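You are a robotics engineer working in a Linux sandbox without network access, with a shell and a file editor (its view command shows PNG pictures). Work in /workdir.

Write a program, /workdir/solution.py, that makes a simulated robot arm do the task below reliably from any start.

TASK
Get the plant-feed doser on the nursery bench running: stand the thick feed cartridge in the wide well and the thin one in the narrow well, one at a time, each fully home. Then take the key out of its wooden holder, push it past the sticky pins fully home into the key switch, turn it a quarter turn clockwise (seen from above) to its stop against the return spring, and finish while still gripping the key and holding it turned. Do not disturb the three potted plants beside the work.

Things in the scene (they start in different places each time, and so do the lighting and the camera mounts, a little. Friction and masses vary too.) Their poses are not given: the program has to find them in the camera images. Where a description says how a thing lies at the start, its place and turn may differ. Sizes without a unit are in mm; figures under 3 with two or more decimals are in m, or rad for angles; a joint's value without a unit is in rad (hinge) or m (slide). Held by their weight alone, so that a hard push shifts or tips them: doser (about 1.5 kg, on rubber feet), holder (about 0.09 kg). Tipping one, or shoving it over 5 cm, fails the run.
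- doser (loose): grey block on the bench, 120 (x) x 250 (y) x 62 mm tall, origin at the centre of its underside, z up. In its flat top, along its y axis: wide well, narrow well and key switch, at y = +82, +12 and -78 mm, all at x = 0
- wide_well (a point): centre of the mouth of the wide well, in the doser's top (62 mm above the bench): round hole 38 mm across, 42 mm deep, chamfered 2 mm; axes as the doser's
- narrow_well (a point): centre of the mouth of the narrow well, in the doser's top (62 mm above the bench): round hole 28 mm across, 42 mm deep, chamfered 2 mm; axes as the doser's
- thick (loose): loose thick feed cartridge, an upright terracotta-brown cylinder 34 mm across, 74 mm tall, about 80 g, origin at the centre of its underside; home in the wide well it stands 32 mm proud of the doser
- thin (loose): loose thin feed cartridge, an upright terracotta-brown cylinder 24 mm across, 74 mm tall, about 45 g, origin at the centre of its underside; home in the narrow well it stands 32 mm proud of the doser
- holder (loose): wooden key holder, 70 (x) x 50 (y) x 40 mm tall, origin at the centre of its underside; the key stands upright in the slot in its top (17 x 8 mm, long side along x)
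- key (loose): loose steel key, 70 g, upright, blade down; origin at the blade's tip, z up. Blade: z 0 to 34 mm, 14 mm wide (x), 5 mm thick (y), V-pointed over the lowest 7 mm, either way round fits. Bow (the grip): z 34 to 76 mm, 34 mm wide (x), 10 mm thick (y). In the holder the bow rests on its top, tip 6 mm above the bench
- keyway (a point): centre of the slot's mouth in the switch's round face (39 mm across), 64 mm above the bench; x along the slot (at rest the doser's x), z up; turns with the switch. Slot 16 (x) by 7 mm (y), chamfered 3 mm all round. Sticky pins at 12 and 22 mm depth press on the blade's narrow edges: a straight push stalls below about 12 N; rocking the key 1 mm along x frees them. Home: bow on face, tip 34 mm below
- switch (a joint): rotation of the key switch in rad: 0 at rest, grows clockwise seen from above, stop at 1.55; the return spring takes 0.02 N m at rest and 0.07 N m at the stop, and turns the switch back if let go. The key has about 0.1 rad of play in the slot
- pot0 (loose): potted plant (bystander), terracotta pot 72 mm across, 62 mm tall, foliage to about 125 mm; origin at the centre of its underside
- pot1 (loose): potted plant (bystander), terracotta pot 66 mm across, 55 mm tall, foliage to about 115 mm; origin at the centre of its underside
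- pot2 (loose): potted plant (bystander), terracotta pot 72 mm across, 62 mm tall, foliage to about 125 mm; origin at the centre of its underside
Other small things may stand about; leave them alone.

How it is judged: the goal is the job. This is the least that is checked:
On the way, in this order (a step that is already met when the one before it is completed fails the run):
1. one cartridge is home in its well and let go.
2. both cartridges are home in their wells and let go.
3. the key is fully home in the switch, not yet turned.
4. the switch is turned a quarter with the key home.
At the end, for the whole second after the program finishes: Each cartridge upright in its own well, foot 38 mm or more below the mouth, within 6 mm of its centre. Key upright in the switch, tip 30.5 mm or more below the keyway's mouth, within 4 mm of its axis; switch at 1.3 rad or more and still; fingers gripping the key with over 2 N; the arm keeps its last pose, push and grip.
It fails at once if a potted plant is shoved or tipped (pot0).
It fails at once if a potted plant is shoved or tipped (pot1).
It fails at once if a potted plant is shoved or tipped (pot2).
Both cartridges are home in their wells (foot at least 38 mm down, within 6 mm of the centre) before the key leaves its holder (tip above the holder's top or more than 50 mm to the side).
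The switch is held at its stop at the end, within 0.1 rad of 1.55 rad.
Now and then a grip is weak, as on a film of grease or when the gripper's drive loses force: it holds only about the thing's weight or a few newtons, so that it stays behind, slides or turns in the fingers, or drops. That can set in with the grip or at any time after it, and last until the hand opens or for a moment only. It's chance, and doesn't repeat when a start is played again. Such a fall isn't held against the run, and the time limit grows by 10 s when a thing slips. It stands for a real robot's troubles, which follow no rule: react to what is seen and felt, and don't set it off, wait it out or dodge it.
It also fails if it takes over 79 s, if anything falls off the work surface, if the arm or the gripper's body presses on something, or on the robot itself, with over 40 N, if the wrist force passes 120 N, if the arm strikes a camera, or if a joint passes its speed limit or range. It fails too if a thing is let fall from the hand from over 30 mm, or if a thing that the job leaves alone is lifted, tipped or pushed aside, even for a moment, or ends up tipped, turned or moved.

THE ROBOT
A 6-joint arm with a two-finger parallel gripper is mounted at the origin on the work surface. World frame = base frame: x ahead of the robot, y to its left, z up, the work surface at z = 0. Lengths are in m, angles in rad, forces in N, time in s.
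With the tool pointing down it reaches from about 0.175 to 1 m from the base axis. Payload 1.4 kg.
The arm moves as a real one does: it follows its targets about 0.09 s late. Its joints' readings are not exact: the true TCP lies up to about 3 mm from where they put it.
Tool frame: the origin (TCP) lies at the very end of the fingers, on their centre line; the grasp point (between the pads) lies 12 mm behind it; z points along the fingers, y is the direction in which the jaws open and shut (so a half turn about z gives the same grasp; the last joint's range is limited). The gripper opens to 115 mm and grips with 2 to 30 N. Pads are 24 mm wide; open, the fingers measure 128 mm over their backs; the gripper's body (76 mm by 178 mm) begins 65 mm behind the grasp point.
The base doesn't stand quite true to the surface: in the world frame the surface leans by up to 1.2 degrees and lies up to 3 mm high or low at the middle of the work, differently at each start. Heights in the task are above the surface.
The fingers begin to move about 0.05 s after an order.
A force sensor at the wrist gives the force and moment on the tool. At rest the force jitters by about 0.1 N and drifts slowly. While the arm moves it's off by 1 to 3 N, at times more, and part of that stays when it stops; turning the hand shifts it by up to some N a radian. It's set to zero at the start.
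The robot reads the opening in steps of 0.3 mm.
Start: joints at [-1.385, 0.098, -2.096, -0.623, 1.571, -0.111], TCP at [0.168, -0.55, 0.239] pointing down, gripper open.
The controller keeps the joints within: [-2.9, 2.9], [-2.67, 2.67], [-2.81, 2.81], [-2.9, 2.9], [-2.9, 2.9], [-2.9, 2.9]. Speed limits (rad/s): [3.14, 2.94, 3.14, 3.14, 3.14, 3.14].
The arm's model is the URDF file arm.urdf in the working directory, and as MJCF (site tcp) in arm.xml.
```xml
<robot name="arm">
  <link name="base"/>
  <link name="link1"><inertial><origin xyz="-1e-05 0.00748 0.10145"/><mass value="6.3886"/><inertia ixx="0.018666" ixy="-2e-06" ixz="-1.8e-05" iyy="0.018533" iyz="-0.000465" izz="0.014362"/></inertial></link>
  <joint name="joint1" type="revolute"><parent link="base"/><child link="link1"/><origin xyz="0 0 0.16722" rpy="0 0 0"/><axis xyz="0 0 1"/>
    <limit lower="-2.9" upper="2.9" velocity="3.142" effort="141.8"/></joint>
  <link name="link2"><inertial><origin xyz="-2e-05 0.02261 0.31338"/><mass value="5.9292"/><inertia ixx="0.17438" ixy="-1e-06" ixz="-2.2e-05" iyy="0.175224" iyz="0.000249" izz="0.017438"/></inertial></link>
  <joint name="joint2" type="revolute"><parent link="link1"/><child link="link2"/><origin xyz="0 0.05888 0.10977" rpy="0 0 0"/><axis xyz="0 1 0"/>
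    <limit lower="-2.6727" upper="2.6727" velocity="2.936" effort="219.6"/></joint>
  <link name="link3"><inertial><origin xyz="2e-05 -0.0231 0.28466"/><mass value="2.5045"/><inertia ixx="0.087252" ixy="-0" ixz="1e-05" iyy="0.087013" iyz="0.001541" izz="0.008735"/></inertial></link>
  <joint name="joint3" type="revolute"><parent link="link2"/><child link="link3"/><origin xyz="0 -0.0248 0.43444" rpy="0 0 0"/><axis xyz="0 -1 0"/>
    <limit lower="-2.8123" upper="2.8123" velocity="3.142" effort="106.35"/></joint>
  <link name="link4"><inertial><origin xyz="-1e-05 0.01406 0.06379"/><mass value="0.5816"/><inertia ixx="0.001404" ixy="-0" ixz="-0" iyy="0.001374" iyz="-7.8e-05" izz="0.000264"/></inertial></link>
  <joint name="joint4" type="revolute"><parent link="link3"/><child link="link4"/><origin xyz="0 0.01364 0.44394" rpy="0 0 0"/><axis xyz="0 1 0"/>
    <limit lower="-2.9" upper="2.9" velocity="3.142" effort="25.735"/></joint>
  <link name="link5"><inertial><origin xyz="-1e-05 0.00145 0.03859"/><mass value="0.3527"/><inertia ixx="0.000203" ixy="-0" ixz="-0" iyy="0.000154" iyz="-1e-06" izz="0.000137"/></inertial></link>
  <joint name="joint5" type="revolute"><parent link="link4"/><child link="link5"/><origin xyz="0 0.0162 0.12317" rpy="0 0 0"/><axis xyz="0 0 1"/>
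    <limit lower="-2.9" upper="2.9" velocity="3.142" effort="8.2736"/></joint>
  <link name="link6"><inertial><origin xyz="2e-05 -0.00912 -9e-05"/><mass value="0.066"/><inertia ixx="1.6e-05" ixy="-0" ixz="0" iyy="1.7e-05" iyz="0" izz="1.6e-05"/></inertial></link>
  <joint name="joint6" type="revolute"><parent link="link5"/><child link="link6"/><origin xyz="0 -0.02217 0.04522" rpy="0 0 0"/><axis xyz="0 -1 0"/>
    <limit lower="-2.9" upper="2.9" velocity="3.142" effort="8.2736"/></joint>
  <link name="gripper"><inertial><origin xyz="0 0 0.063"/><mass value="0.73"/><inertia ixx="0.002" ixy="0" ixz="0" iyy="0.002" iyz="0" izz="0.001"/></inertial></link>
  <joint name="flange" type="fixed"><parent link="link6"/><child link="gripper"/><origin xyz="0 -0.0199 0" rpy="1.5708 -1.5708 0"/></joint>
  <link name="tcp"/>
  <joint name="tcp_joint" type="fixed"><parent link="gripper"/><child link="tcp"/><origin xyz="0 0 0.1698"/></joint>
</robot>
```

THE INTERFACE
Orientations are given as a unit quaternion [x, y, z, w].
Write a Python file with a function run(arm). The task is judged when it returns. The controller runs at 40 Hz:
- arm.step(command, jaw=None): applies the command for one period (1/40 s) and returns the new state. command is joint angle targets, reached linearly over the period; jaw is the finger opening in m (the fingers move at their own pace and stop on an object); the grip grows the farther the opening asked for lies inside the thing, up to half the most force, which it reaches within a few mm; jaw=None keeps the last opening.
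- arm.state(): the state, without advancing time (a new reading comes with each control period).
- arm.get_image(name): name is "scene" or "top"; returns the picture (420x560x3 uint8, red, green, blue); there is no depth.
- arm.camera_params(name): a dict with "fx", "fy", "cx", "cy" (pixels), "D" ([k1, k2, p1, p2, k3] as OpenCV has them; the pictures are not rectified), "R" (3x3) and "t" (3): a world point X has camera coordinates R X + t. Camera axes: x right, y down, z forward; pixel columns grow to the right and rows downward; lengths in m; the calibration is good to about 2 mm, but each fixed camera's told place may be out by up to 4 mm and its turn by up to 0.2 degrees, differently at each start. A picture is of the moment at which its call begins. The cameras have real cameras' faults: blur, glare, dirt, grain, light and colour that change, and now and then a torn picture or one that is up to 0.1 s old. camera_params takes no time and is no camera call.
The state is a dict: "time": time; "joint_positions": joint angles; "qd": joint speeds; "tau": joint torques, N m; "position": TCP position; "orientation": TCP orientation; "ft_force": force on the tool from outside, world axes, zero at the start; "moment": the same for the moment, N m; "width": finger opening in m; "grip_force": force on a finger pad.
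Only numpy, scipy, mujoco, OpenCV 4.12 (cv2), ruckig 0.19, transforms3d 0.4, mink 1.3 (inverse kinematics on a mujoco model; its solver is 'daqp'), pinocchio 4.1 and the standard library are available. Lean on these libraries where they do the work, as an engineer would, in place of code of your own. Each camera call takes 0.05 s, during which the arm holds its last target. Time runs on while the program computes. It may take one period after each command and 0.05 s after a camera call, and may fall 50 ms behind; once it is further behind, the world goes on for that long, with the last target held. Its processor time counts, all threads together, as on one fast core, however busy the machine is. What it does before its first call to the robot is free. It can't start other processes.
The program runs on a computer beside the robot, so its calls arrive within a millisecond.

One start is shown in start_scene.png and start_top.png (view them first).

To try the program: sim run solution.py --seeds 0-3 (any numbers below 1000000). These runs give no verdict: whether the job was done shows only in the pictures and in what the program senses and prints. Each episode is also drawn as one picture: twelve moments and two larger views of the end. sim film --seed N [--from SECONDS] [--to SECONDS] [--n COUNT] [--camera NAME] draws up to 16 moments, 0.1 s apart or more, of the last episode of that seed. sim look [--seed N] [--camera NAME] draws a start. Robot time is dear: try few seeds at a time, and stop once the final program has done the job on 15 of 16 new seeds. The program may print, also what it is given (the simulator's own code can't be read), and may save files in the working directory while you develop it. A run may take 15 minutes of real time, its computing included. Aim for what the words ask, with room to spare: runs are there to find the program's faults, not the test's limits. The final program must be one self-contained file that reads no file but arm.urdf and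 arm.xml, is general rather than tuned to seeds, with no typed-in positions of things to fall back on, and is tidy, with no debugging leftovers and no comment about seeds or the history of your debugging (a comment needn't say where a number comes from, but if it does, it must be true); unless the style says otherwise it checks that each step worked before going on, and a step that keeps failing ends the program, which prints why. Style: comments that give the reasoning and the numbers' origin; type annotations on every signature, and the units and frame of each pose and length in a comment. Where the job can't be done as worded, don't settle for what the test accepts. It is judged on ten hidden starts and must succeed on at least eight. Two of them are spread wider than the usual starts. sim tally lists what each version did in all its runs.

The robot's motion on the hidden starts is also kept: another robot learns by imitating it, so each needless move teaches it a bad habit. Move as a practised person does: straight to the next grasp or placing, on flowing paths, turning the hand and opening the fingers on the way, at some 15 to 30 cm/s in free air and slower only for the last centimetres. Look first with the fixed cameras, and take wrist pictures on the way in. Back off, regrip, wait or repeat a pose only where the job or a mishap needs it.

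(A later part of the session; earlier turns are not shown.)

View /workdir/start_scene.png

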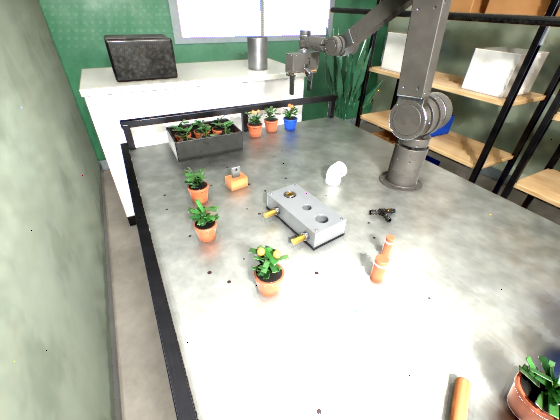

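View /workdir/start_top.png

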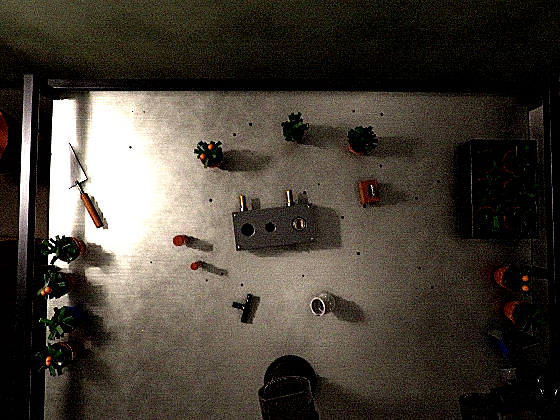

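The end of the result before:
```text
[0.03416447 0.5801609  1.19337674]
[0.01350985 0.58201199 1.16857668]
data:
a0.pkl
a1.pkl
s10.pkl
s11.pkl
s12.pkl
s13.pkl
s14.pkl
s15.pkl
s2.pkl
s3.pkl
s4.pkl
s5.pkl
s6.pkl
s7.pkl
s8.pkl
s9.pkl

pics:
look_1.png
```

```bash
cd /workdir; mv data/a0.pkl data/s1.pkl; mv data/a1.pkl data/s0.pkl; cat > dev/mont.py <<'E'
import pickle,cv2,numpy as np,sys
for n,b in (('scene',(140,120,440,340)),('top',(130,90,430,350))):
  for g in (0,1):
    T=[]
    for s in range(8*g,8*g+8):
        d=pickle.load(open(f'data/s{s}.pkl','rb'))
        im=d['im'][n][0][b[1]:b[3],b[0]:b[2],::-1]
        im=cv2.resize(im,None,fx=1.7,fy=1.7,interpolation=cv2.INTER_CUBIC); cv2.putText(im,str(s),(5,20),0,.7,(0,255,255),2)
        T.append(im)
    T.append(0*T[0])
    cv2.imwrite(f'/tmp/m_{n}{g}.png',np.vstack([np.hstack(T[i:i+3]) for i in (0,3,6)]))
E
python dev/mont.py
```

View /tmp/m_top0.png

View /tmp/m_top1.png

View /tmp/m_scene0.png

View /tmp/m_scene1.png

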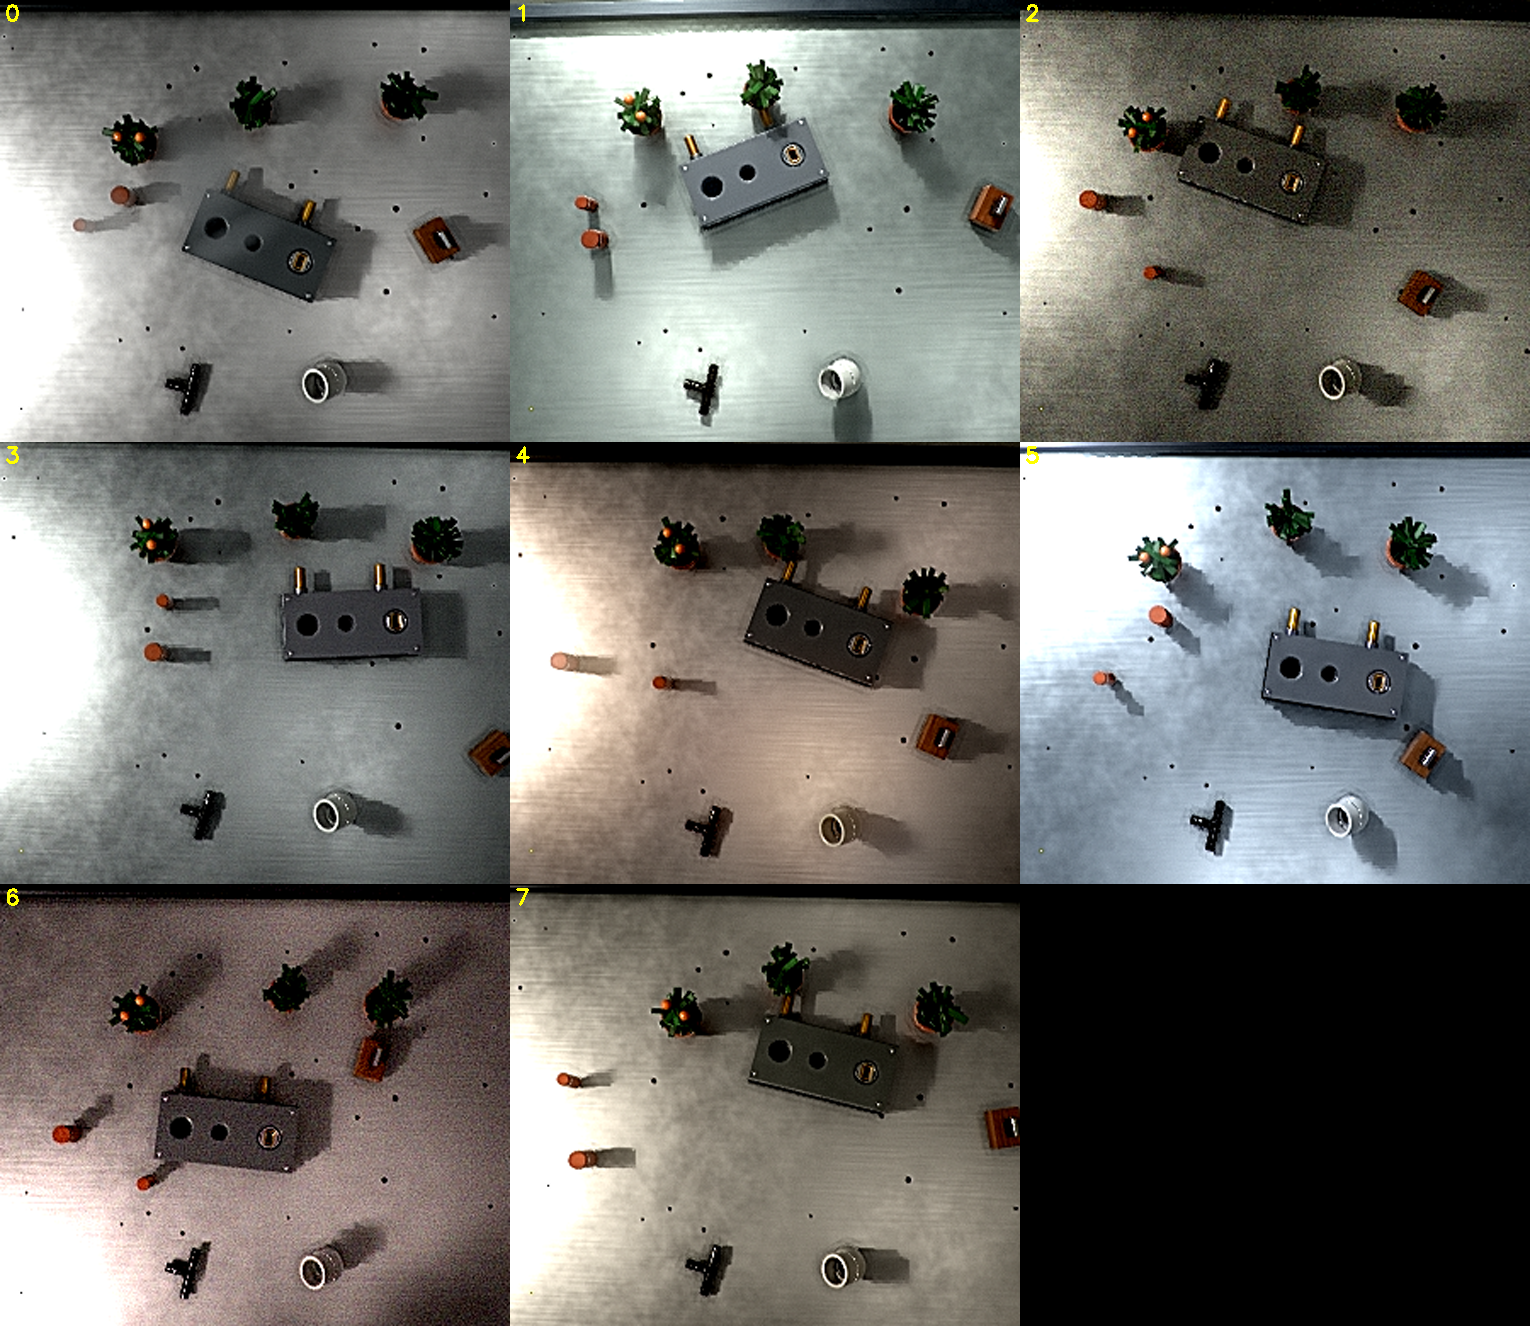

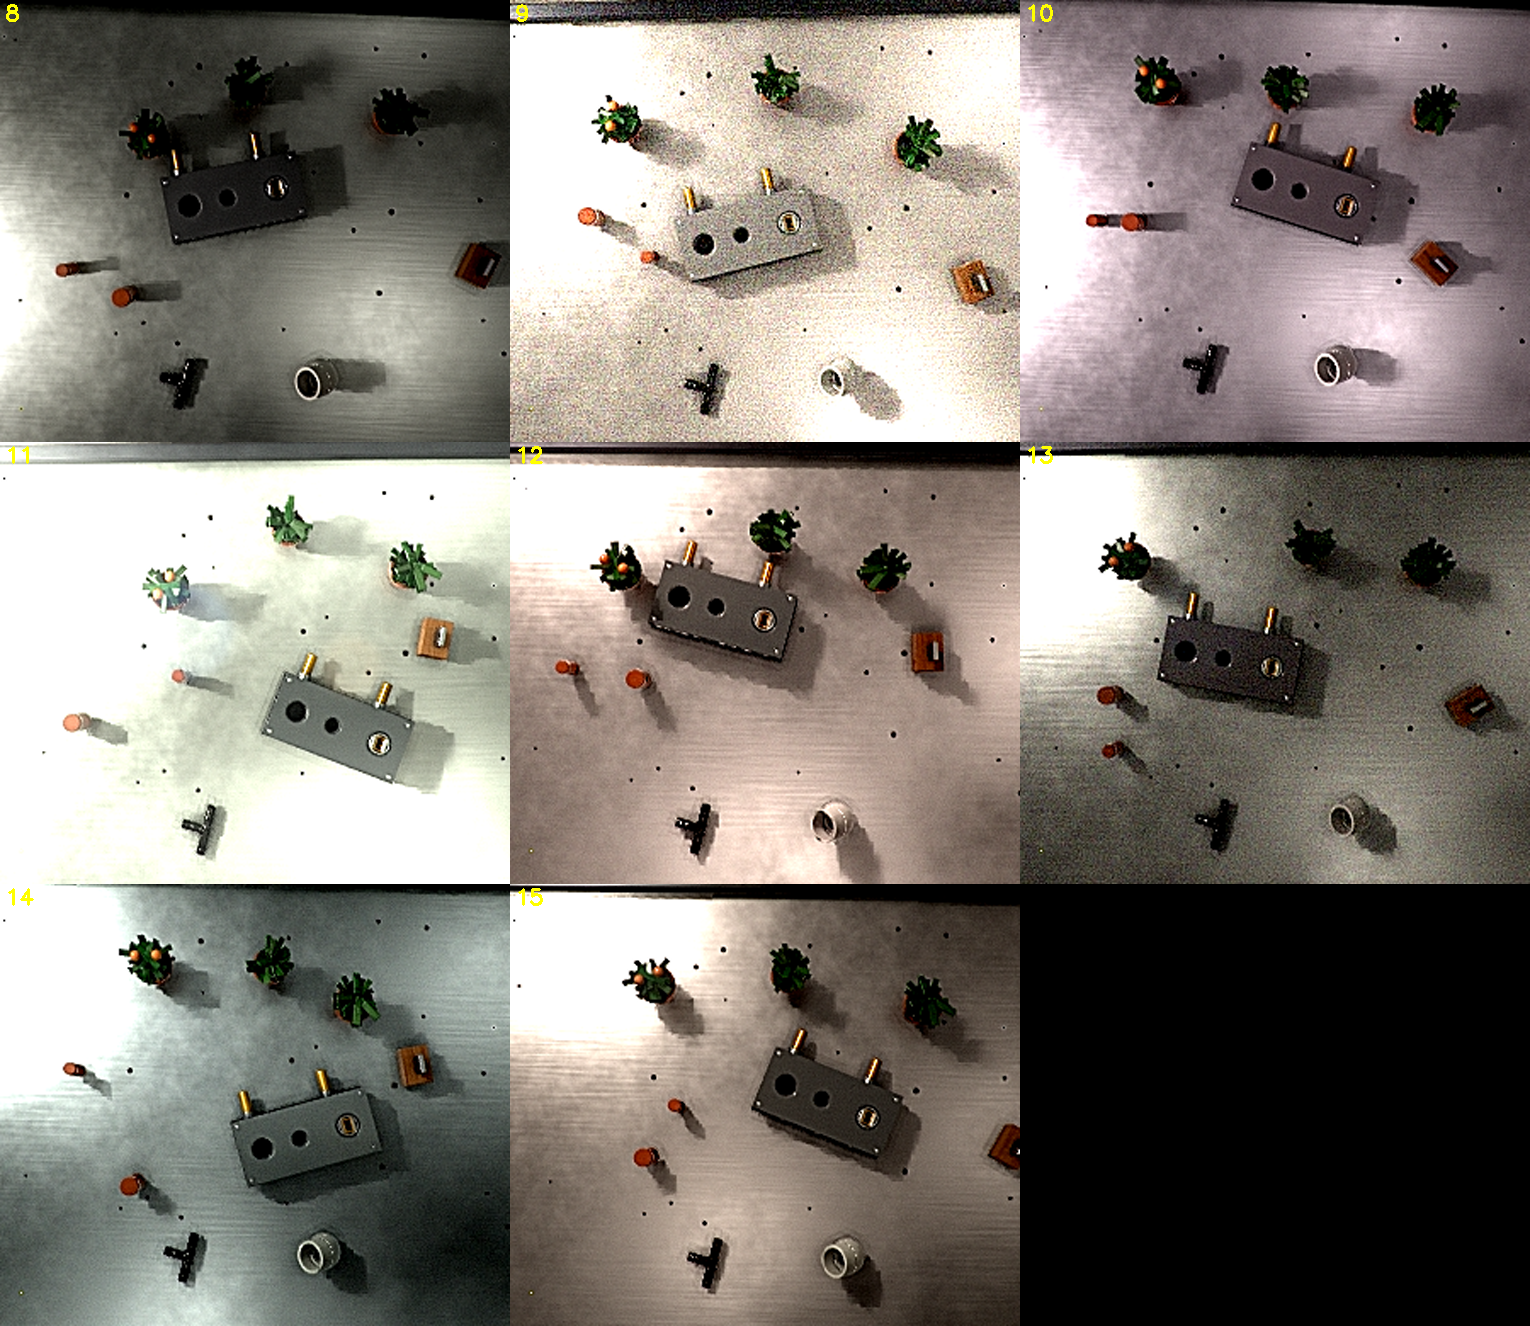

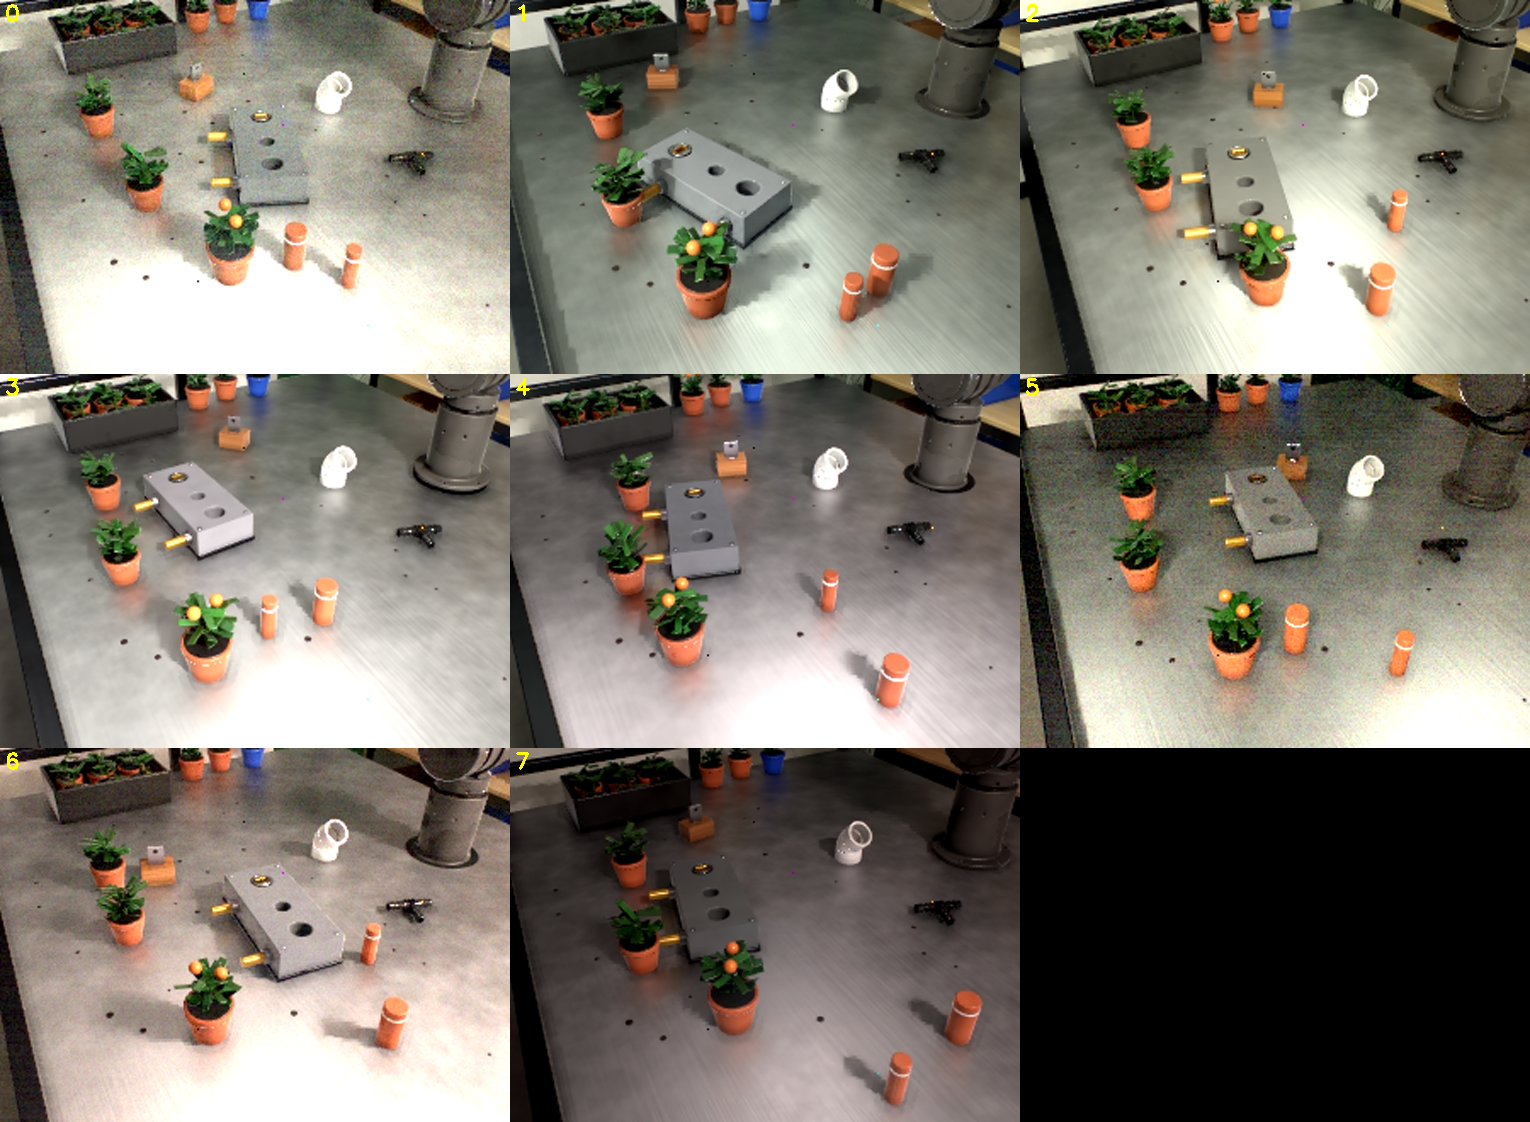

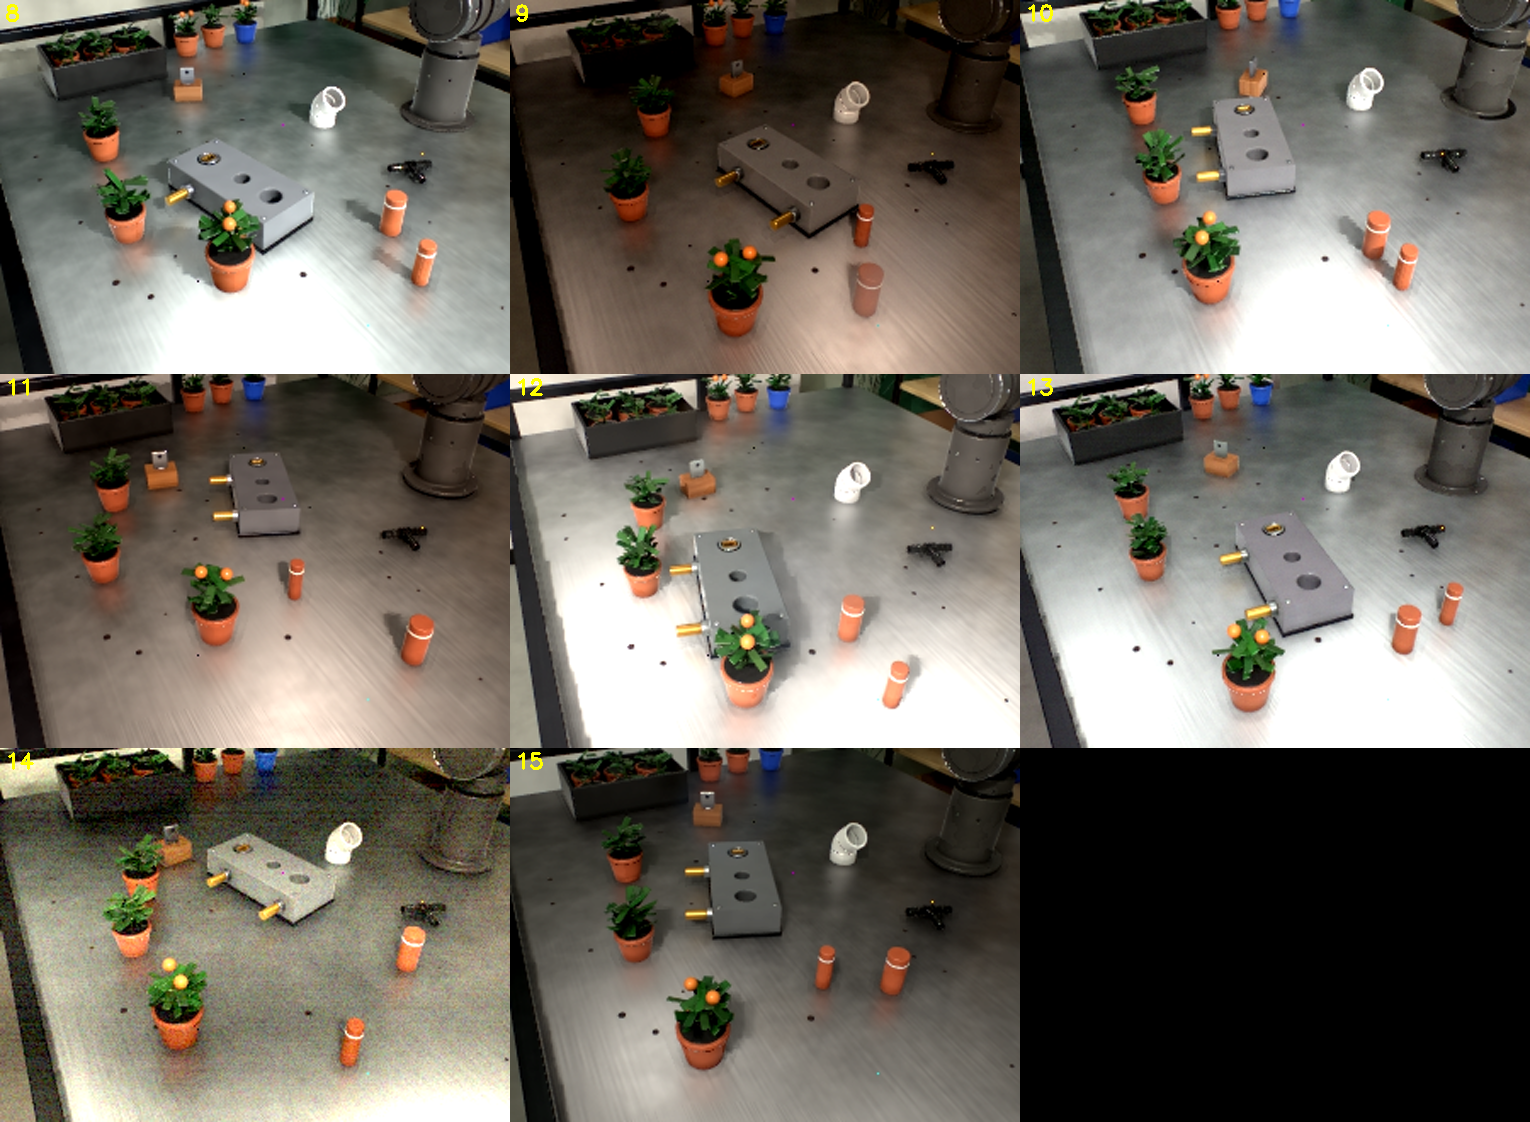

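```bash
cd /workdir; cat > dev/z.py <<'E'
import pickle,cv2,numpy as np
for s in range(16):
    d=pickle.load(open(f'data/s{s}.pkl','rb'))
    o=[]
    for n in ('top','scene'):
        a=np.array(d['im'][n],float); m=np.median(a,0)
        o.append((np.round(a.mean((1,2,3))),np.round(np.abs(a-m).mean((1,2,3)),1)))
    print(s,*o)
T=[]
for s,b in ((1,(215,150)),(8,(215,165)),(9,(215,175)),(11,(275,215))):
    d=pickle.load(open(f'data/s{s}.pkl','rb'))
    m=np.mean(np.array(d['im']['top'],float),0)[b[1]:b[1]+85,b[0]:b[0]+125,::-1]
    T.append(cv2.resize(255*(m/255)**.7,None,fx=6,fy=6,interpolation=cv2.INTER_CUBIC))
cv2.imwrite('/tmp/z.png',np.vstack([np.hstack(T[:2]),np.hstack(T[2:])]))
E
python dev/z.py
```

View /tmp/z.png

```text
0 (array([80., 80., 80., 79., 80.]), array([1.4, 1.4, 1.4, 1.9, 1.4])) (array([142., 142., 139., 138., 138.]), array([11. ,  9.8,  8.8,  9.6, 10.4]))
1 (array([90., 90., 90., 90., 90.]), array([1.8, 1.8, 1.8, 1.8, 1.8])) (array([111., 111., 111., 111., 111.]), array([3.1, 2.7, 2.5, 2.8, 3.1]))
2 (array([63., 62., 67., 67., 67.]), array([7.2, 7.6, 7.4, 7.4, 7.5])) (array([134., 134., 133., 133., 134.]), array([2.4, 2.2, 1.9, 2.2, 2.4]))
3 (array([75., 78., 72., 75., 75.]), array([2.4, 3.9, 3.3, 2.4, 2.4])) (array([133., 133., 133., 133., 133.]), array([2.4, 2.2, 1.9, 2.2, 2.5]))
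4 (array([69., 68., 67., 71., 67.]), array([3.7, 4. , 3.4, 4.2, 4.4])) (array([121., 121., 121., 121., 121.]), array([5.7, 5.1, 4.5, 5.1, 5.7]))
5 (array([109., 110., 113., 109., 109.]), array([1.6, 1.4, 3.2, 1.6, 1.6])) (array([108., 108., 109., 108., 108.]), array([5.7, 5.7, 5.6, 5.7, 5.7]))
6 (array([75., 74., 75., 79., 82.]), array([6.5, 6.8, 6.3, 7. , 8.1])) (array([137., 137., 137., 137., 137.]), array([2.7, 2.7, 2.7, 2.7, 2.7]))
7 (array([75., 73., 73., 76., 72.]), array([2.2, 1.6, 1.5, 2.3, 2.2])) (array([66., 66., 66., 66., 66.]), array([0.7, 0.6, 0.6, 0.6, 0.7]))
8 (array([53., 55., 54., 56., 55.]), array([5. , 4.1, 3.7, 4.3, 4.7])) (array([113., 113., 113., 113., 113.]), array([0.1, 0.1, 0.1, 0.1, 0.1]))
9 (array([147., 150., 147., 143., 147.]), array([13.5, 13.9, 13.6, 13.8, 13.5])) (array([66., 65., 65., 65., 65.]), array([0.6, 0.6, 0.6, 0.6, 0.6]))
10 (array([86., 86., 90., 86., 86.]), array([2.4, 2.4, 4.2, 2.4, 2.4])) (array([110., 110., 110., 110., 110.]), array([0.9, 0.9, 0.9, 0.9, 0.9]))
11 (array([172., 173., 169., 169., 170.]), array([19.2, 20.5, 16. , 20.5, 19.1])) (array([92., 92., 92., 92., 92.]), array([0.1, 0.1, 0.1, 0.1, 0.1]))
12 (array([101.,  99.,  97., 101., 101.]), array([2.8, 2.7, 3.4, 2.8, 2.8])) (array([147., 148., 148., 148., 148.]), array([1. , 0.9, 0.8, 0.9, 1. ]))
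13 (array([61., 58., 58., 58., 58.]), array([6.5, 5.7, 5.7, 5.7, 5.7])) (array([130., 130., 130., 130., 130.]), array([1., 1., 1., 1., 1.]))
14 (array([78., 83., 82., 80., 79.]), array([12.3, 11. , 10.7, 10.6, 12.4])) (array([137., 136., 137., 138., 137.]), array([17.4, 16.1, 14.1, 15.9, 16.9]))
15 (array([66., 64., 66., 66., 71.]), array([1.9, 3.2, 1.9, 1.9, 4.6])) (array([83., 83., 83., 84., 84.]), array([1.9, 1.7, 1.5, 1.7, 1.9]))
[ WARN:0@1.420] global loadsave.cpp:1063 imwrite_ Unsupported depth image for selected encoder is fallbacked to CV_8U.
```

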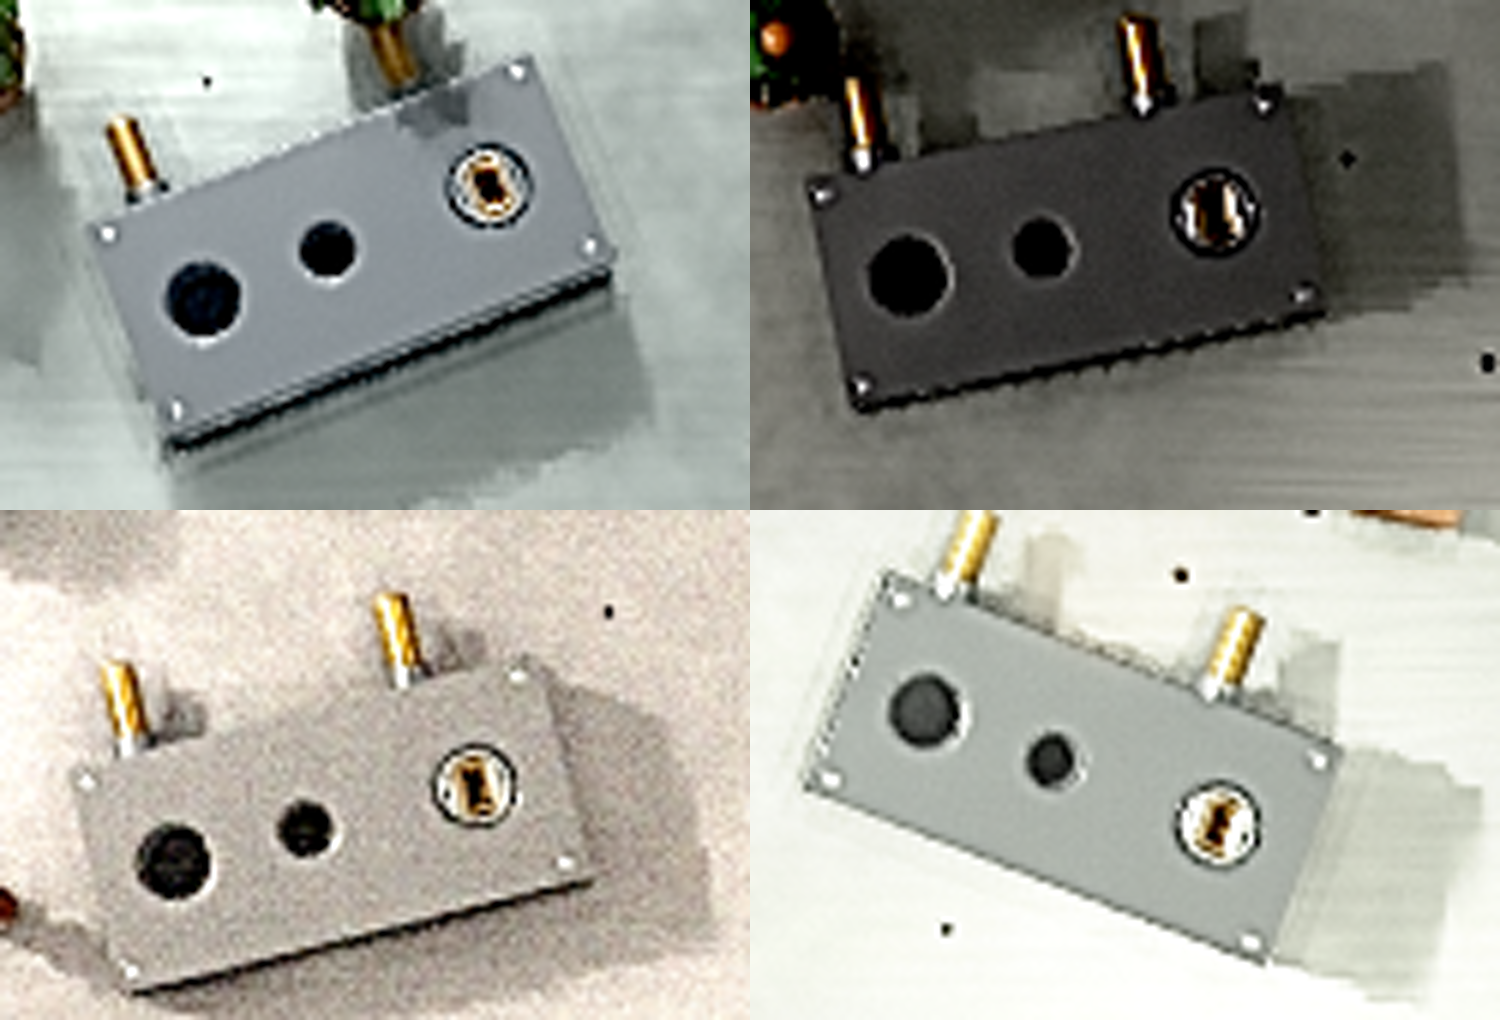

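```bash
cd /workdir; cat > dev/vis.py <<'E'
from __future__ import annotations

import itertools
from dataclasses import dataclass, field
from typing import Any, Callable

import cv2
import numpy as np
from scipy import ndimage
from scipy.optimize import least_squares
from scipy.spatial.transform import Rotation

Array = np.ndarray
cv2.setNumThreads(1)

DOSER_SIZE = (0.120, 0.250, 0.062)
HOLDER_SIZE = (0.070, 0.050, 0.040)
CARTRIDGE_HEIGHT = 0.074
RADIUS = {"thick": 0.017, "thin": 0.012}
WELL_Y = {"thick": 0.082, "thin": 0.012}
SWITCH_Y = -0.078
FACE_Z = 0.064
PLANT_TOP = 0.125

class Failure(Exception):
    pass

def rot_z(a):
    c, s = np.cos(a), np.sin(a)
    return np.array([[c, -s, 0.0], [s, c, 0.0], [0.0, 0.0, 1.0]])

def place(points, pose):
    return np.asarray(points) @ rot_z(pose[2]).T + [pose[0], pose[1], 0.0]

def circle(radius, z, n, y=0.0):
    a = np.arange(n) * 2 * np.pi / n
    return np.c_[radius * np.cos(a), y + radius * np.sin(a), np.full(n, z)]

def box(size):
    foot = np.array([[1, 1, 0], [-1, 1, 0], [-1, -1, 0], [1, -1, 0]]) * np.array(size) / 2
    return np.vstack([foot, foot + [0, 0, size[2]]])

def cylinder(radius):
    return np.vstack([circle(radius, 0.0, 24), circle(radius, CARTRIDGE_HEIGHT, 24)])

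GRID_STEP = 0.003
GRID = np.stack(np.meshgrid(np.arange(0.18, 0.92, GRID_STEP), np.arange(-0.54, 0.54, GRID_STEP), indexing="ij"), -1)

class View:
    def __init__(self, params, frames):
        self.R, self.t = np.array(params["R"], float), np.array(params["t"], float)
        self.K = np.array([[params["fx"], 0, params["cx"]], [0, params["fy"], params["cy"]], [0, 0, 1]])
        self.D = np.array(params["D"], float)
        self.develop(frames)

    @property
    def centre(self):
        return -self.R.T @ self.t

    def project(self, points):
        p = np.asarray(points) @ self.R.T + self.t
        x, y = p[..., 0] / p[..., 2], p[..., 1] / p[..., 2]
        k1, k2, p1, p2, k3 = self.D
        r2 = x * x + y * y
        g = 1 + r2 * (k1 + r2 * (k2 + r2 * k3))
        u = x * g + 2 * p1 * x * y + p2 * (r2 + 2 * x * x)
        v = y * g + p1 * (r2 + 2 * y * y) + 2 * p2 * x * y
        return np.stack([self.K[0, 0] * u + self.K[0, 2], self.K[1, 1] * v + self.K[1, 2]], -1)

    def plan_view(self, image, z):
        coarse = GRID[::4, ::4]
        uv = self.project(np.dstack([GRID, np.full(GRID.shape[:2], z)]))
        return sample(image, uv)

    def develop(self, frames):
        stack = np.array(frames)
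        total = stack.sum(0, dtype=np.float32) - stack.max(0) - stack.min(0)
        rgb = total / (len(frames) - 2)
        bench = sample(rgb, self.project(np.dstack([GRID[::6, ::6], 0 * GRID[::6, ::6, 0]]))).reshape(-1, 3)
        usable = bench[(bench.max(1) < 245) & (bench.min(1) > 15)]
        cast = np.median(usable / usable.mean(1, keepdims=True), 0) if len(usable) > 20 else np.ones(3, np.float32)
        rgb = np.minimum(rgb / cast, 255 / cast.max()).astype(np.float32)
        r, g, b = cv2.split(rgb)
        self.rgb = rgb
        self.grey = (r + g + b) / 3
        self.chroma = r - (g + b) / 2
        level = cv2.GaussianBlur(self.grey, (0, 0), 0.8) + 15
        self.red = cv2.GaussianBlur(self.chroma, (0, 0), 0.8) / level
        self.green = cv2.GaussianBlur(g - (r + b) / 2, (0, 0), 0.8) / level
        self.shade = np.sqrt(self.grey + 8)

def sample(image, uv):
    return cv2.remap(image, uv.astype(np.float32), None, cv2.INTER_LINEAR, borderMode=cv2.BORDER_REPLICATE)

def peaks(score, count, spacing):
    size = int(spacing / GRID_STEP) | 1
    i, j = np.nonzero(score == cv2.dilate(score, np.ones((size, size), np.uint8)))
    best = np.argsort(-score[i, j])[:count]
    return GRID[i[best], j[best]]

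def blur(plan, sigma):
    return cv2.GaussianBlur(plan, (0, 0), sigma / GRID_STEP)

def find_doser(top):
    log = np.log(top.grey + 10)
    plan = top.plan_view(log, DOSER_SIZE[2])
    z = DOSER_SIZE[2]
    wide = np.vstack([circle(r, z, 8, WELL_Y["thick"]) for r in (0.006, 0.014)])
    narrow = np.vstack([circle(r, z, 8, WELL_Y["thin"]) for r in (0.004, 0.009)])
    lid = np.vstack([circle(0.029, z, 16, WELL_Y["thick"]), circle(0.024, z, 16, WELL_Y["thin"]),
                     circle(0.032, z, 16, SWITCH_Y), [[x, y, z] for x in (-0.045, 0.045) for y in np.linspace(-0.1, 0.1, 9)]])
    model = np.vstack([wide, narrow, lid]) - [0, WELL_Y["thick"], 0]
    yaws = np.radians(np.arange(-180, 180, 2))
    turned = np.array([model @ rot_z(a).T for a in yaws])
    log = cv2.GaussianBlur(log, (0, 0), 0.8)
    found = []
    for xy in peaks(blur(plan, 0.022) - blur(plan, 0.011), 25, 0.04):
        v = sample(log, top.project(turned + [*xy, 0]))
        level = v[:, 32:].mean(1)
        depth = level - np.maximum(v[:, :16].mean(1), v[:, 16:32].mean(1))
        score = depth / (v[:, 32:].std(1) + 0.05)
        k = score.argmax()
        found.append((score[k], np.r_[xy - rot_z(yaws[k])[:2, 1] * WELL_Y["thick"], yaws[k]]))
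    found.sort(key=lambda f: -f[0])
    if DEBUG: print('doser', np.round([f[0] for f in found[:3]], 1), end=' ')
    return found[0][1]

def find_foliage(top, scene):
    side = np.max([blur(scene.plan_view(scene.green, z), 0.006) for z in (0.08, 0.10)], 0)
    above = blur(top.plan_view(top.green, 0.09), 0.006)
    return side, above

def match_shape(views, corners, xy, yaws):
    offsets = np.stack(np.meshgrid(*[np.arange(-8, 9) * 0.003] * 2, [0.0]), -1).reshape(-1, 3)
    best = (-np.inf, None)
    windows = []
    for view in views:
        mid = np.array([*xy, corners[:, 2].mean()])
        centre = view.project(mid)
        shifts = view.project(mid + offsets) - centre
        windows.append((centre, shifts, int(np.abs(shifts).max()) + 2))
    for yaw in yaws:
        total = 0
        for view, (centre, shifts, reach) in zip(views, windows):
            uv = view.project(place(corners, (*xy, yaw)))
            low = np.floor(uv.min(0)) - 4
            size = (np.ceil(uv.max(0)) + 5 - low).astype(int)
            mask = np.zeros(size[::-1] * 4, np.uint8)
            cv2.fillConvexPoly(mask, cv2.convexHull(np.round((uv - low) * 4 + 1.5).astype(np.int32)), 255)
            mask = cv2.resize(mask, tuple(size), interpolation=cv2.INTER_AREA).astype(np.float32)
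            patch = cv2.getRectSubPix(view.red, tuple(size + 2 * reach), tuple(low + (size - 1) / 2))
            ncc = cv2.dilate(cv2.matchTemplate(patch, cv2.GaussianBlur(mask, (0, 0), 0.8), cv2.TM_CCOEFF_NORMED), None)
            ncc = 0.5 * (ncc + cv2.matchTemplate(patch, cv2.GaussianBlur(mask, (0, 0), 0.8), cv2.TM_CCOEFF_NORMED))
            total = total + sample(ncc, (shifts + reach)[None])[0]
        k = total.argmax()
        if total[k] / 2 > best[0]:
            best = (total[k] / 2, np.r_[xy + offsets[k, :2], yaw])
    return best

def red_spots(top, scene, count):
    above = top.plan_view(top.red, 0.055)
    side = scene.plan_view(scene.red, 0.03)
    both = [np.maximum(blur(p, 0.009) - np.median(p), 0) for p in (above, side)]
    return peaks(blur(both[0] * both[1], 0.004), count, 0.05)

def find_parts(top, scene):
    spots = red_spots(top, scene, 12)
    shapes = {"thick": (cylinder(RADIUS["thick"]), [0.0]), "thin": (cylinder(RADIUS["thin"]), [0.0]),
              "holder": (box(HOLDER_SIZE), np.radians(np.arange(-90, 90, 12)))}
    matches = [sorted((match_shape((top, scene), c, xy, yaws) for xy in spots), key=lambda m: -m[0])[:5] for c, yaws in shapes.values()]
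    if DEBUG: print([np.round([x[0] for x in m[:4]], 2) for m in matches])
    apart = [trio for trio in itertools.product(*matches)
             if all(np.hypot(*(a[1] - b[1])[:2]) > 0.028 for a, b in itertools.combinations(trio, 2))]
    trio = max(apart, key=lambda trio: sum(m[0] for m in trio))
    return {name: m[1] for name, m in zip(shapes, trio)}
DEBUG=True
E
cat > dev/tv.py <<'E'
import sys,pickle,time; sys.path.insert(0,'dev')
from vis import *
T=[]
for s in range(16):
    d=pickle.load(open(f'data/s{s}.pkl','rb'))
    t=time.process_time()
    top,scene=[View(d['cam'][n],d['im'][n]) for n in ('top','scene')]
    print(s,end=' ')
    D=find_doser(top); P=find_parts(top,scene); side,above=find_foliage(top,scene)
    print('   ',np.round(D,3),{k:np.round(v,3) for k,v in P.items()},round(time.process_time()-t,2))
    im=top.plan_view(top.grey,.09)
    T.append(np.dstack([np.clip(side*1000,0,255),np.clip(above*1500,0,255),im*.5])[::-1,::-1].astype(np.uint8))
cv2.imwrite('/tmp/z.png',np.vstack([np.hstack(T[i:i+4]) for i in range(0,16,4)]))
E
python dev/tv.py
```

View /tmp/z.png

```text
0 doser [3.  2.5 1.6] [array([0.82, 0.68, 0.62, 0.59], dtype=float32), array([0.8 , 0.78, 0.59, 0.58], dtype=float32), array([0.87, 0.61, 0.55, 0.55], dtype=float32)]
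    [ 0.507  0.018 -0.419] {'thick': array([0.591, 0.258, 0.   ]), 'thin': array([0.54 , 0.333, 0.   ]), 'holder': array([ 0.51 , -0.309,  0.524])} 0.29
1 doser [13.6 10.1  3.6] [array([0.87, 0.66, 0.5 , 0.49], dtype=float32), array([0.85, 0.81, 0.53, 0.52], dtype=float32), array([0.85, 0.6 , 0.55, 0.5 ], dtype=float32)]
    [0.637 0.054 0.314] {'thick': array([0.525, 0.351, 0.   ]), 'thin': array([0.591, 0.366, 0.   ]), 'holder': array([ 0.57 , -0.39 , -0.524])} 0.28
2 doser [8.9 2.2 2. ] [array([0.91, 0.79, 0.55, 0.52], dtype=float32), array([0.93, 0.89, 0.58, 0.51], dtype=float32), array([0.83, 0.66, 0.63, 0.54], dtype=float32)]
    [ 0.644  0.07  -0.349] {'thick': array([0.582, 0.363, 0.   ]), 'thin': array([0.45 , 0.249, 0.   ]), 'holder': array([ 0.42 , -0.246, -0.524])} 0.27
3 doser [17.   4.8  2. ] [array([0.91, 0.74, 0.58, 0.55], dtype=float32), array([0.89, 0.89, 0.6 , 0.55], dtype=float32), array([0.82, 0.62, 0.6 , 0.49], dtype=float32)]
    [ 0.603 -0.127  0.035] {'thick': array([0.543, 0.237, 0.   ]), 'thin': array([0.639, 0.222, 0.   ]), 'holder': array([ 0.378, -0.393, -0.733])} 0.27
4 doser [10.7  2.2  1.8] [array([0.91, 0.77, 0.53, 0.48], dtype=float32), array([0.9 , 0.88, 0.53, 0.5 ], dtype=float32), array([0.84, 0.62, 0.53, 0.48], dtype=float32)]
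    [ 0.614 -0.053 -0.349] {'thick': array([0.549, 0.417, 0.   ]), 'thin': array([0.513, 0.234, 0.   ]), 'holder': array([ 0.423, -0.282, -0.314])} 0.26
5 doser [22.9  5.4  2.4] [array([0.94, 0.79, 0.6 , 0.6 ], dtype=float32), array([0.93, 0.85, 0.61, 0.6 ], dtype=float32), array([0.84, 0.64, 0.55, 0.49], dtype=float32)]
    [ 0.514 -0.081 -0.175] {'thick': array([0.627, 0.234, 0.   ]), 'thin': array([0.516, 0.339, 0.   ]), 'holder': array([ 0.366, -0.246, -0.733])} 0.26
6 doser [18.7  4.3  2.3] [array([0.92, 0.76, 0.63, 0.57], dtype=float32), array([0.91, 0.9 , 0.6 , 0.6 ], dtype=float32), array([0.85, 0.85, 0.62, 0.58], dtype=float32)]
    [ 0.501  0.074 -0.105] {'thick': array([0.495, 0.366, 0.   ]), 'thin': array([0.411, 0.216, 0.   ]), 'holder': array([ 0.642, -0.198, -0.314])} 0.26
7 doser [8.9 3.1 2. ] [array([0.92, 0.74, 0.54, 0.45], dtype=float32), array([0.91, 0.88, 0.56, 0.55], dtype=float32), array([0.82, 0.63, 0.55, 0.47], dtype=float32)]
    [ 0.622 -0.056 -0.244] {'thick': array([0.435, 0.378, 0.   ]), 'thin': array([0.579, 0.411, 0.   ]), 'holder': array([ 0.516, -0.39 ,  0.105])} 0.27
8 doser [7.7 2.7 2. ] [array([0.92, 0.76, 0.57, 0.53], dtype=float32), array([0.92, 0.9 , 0.59, 0.54], dtype=float32), array([0.84, 0.62, 0.61, 0.48], dtype=float32)]
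    [0.587 0.058 0.209] {'thick': array([0.405, 0.252, 0.   ]), 'thin': array([0.45 , 0.357, 0.   ]), 'holder': array([ 0.474, -0.399, -0.314])} 0.27
9 doser [27.1  9.   2.8] [array([0.89, 0.78, 0.62, 0.6 ], dtype=float32), array([0.91, 0.86, 0.61, 0.6 ], dtype=float32), array([0.79, 0.79, 0.63, 0.6 ], dtype=float32)]
    [0.536 0.064 0.244] {'thick': array([0.57 , 0.354, 0.   ]), 'thin': array([0.492, 0.246, 0.   ]), 'holder': array([ 0.432, -0.354,  0.314])} 0.26
10 doser [18.   5.1  3.6] [array([0.92, 0.72, 0.7 , 0.58], dtype=float32), array([0.91, 0.89, 0.69, 0.56], dtype=float32), array([0.89, 0.58, 0.55, 0.54], dtype=float32)]
    [ 0.577 -0.037 -0.279] {'thick': array([0.516, 0.282, 0.   ]), 'thin': array([0.516, 0.354, 0.   ]), 'holder': array([ 0.453, -0.285,  0.733])} 0.26
11 doser [18.   5.   2.3] [array([0.91, 0.73, 0.66, 0.55], dtype=float32), array([0.89, 0.85, 0.62, 0.55], dtype=float32), array([0.85, 0.64, 0.62, 0.54], dtype=float32)]
    [ 0.425 -0.106 -0.384] {'thick': array([0.441, 0.378, 0.   ]), 'thin': array([0.525, 0.186, 0.   ]), 'holder': array([ 0.594, -0.294, -0.314])} 0.25
12 doser [12.9  2.4  2. ] [array([0.91, 0.75, 0.61, 0.55], dtype=float32), array([0.92, 0.9 , 0.59, 0.54], dtype=float32), array([0.87, 0.63, 0.5 , 0.5 ], dtype=float32)]
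    [ 0.646  0.103 -0.244] {'thick': array([0.516, 0.258, 0.   ]), 'thin': array([0.537, 0.39 , 0.   ]), 'holder': array([ 0.57 , -0.279, -0.105])} 0.26
13 doser [5.8 2.4 1.6] [array([0.89, 0.75, 0.58, 0.49], dtype=float32), array([0.91, 0.9 , 0.57, 0.54], dtype=float32), array([0.87, 0.6 , 0.54, 0.5 ], dtype=float32)]
    [ 0.553  0.117 -0.175] {'thick': array([0.486, 0.342, 0.   ]), 'thin': array([0.384, 0.336, 0.   ]), 'holder': array([ 0.462, -0.327, -0.942])} 0.27
14 doser [17.1  4.9  3. ] [array([0.9 , 0.73, 0.64, 0.57], dtype=float32), array([0.89, 0.85, 0.61, 0.56], dtype=float32), array([0.76, 0.63, 0.49, 0.49], dtype=float32)]
    [ 0.47  -0.067  0.279] {'thick': array([0.375, 0.246, 0.   ]), 'thin': array([0.585, 0.36 , 0.   ]), 'holder': array([ 0.603, -0.273,  0.105])} 0.27
15 doser [12.4  2.9  1.8] [array([0.92, 0.78, 0.66, 0.6 ], dtype=float32), array([0.92, 0.88, 0.63, 0.59], dtype=float32), array([0.77, 0.65, 0.62, 0.54], dtype=float32)]
    [ 0.542 -0.067 -0.384] {'thick': array([0.435, 0.264, 0.   ]), 'thin': array([0.531, 0.21 , 0.   ]), 'holder': array([ 0.468, -0.408, -0.524])} 0.27
```

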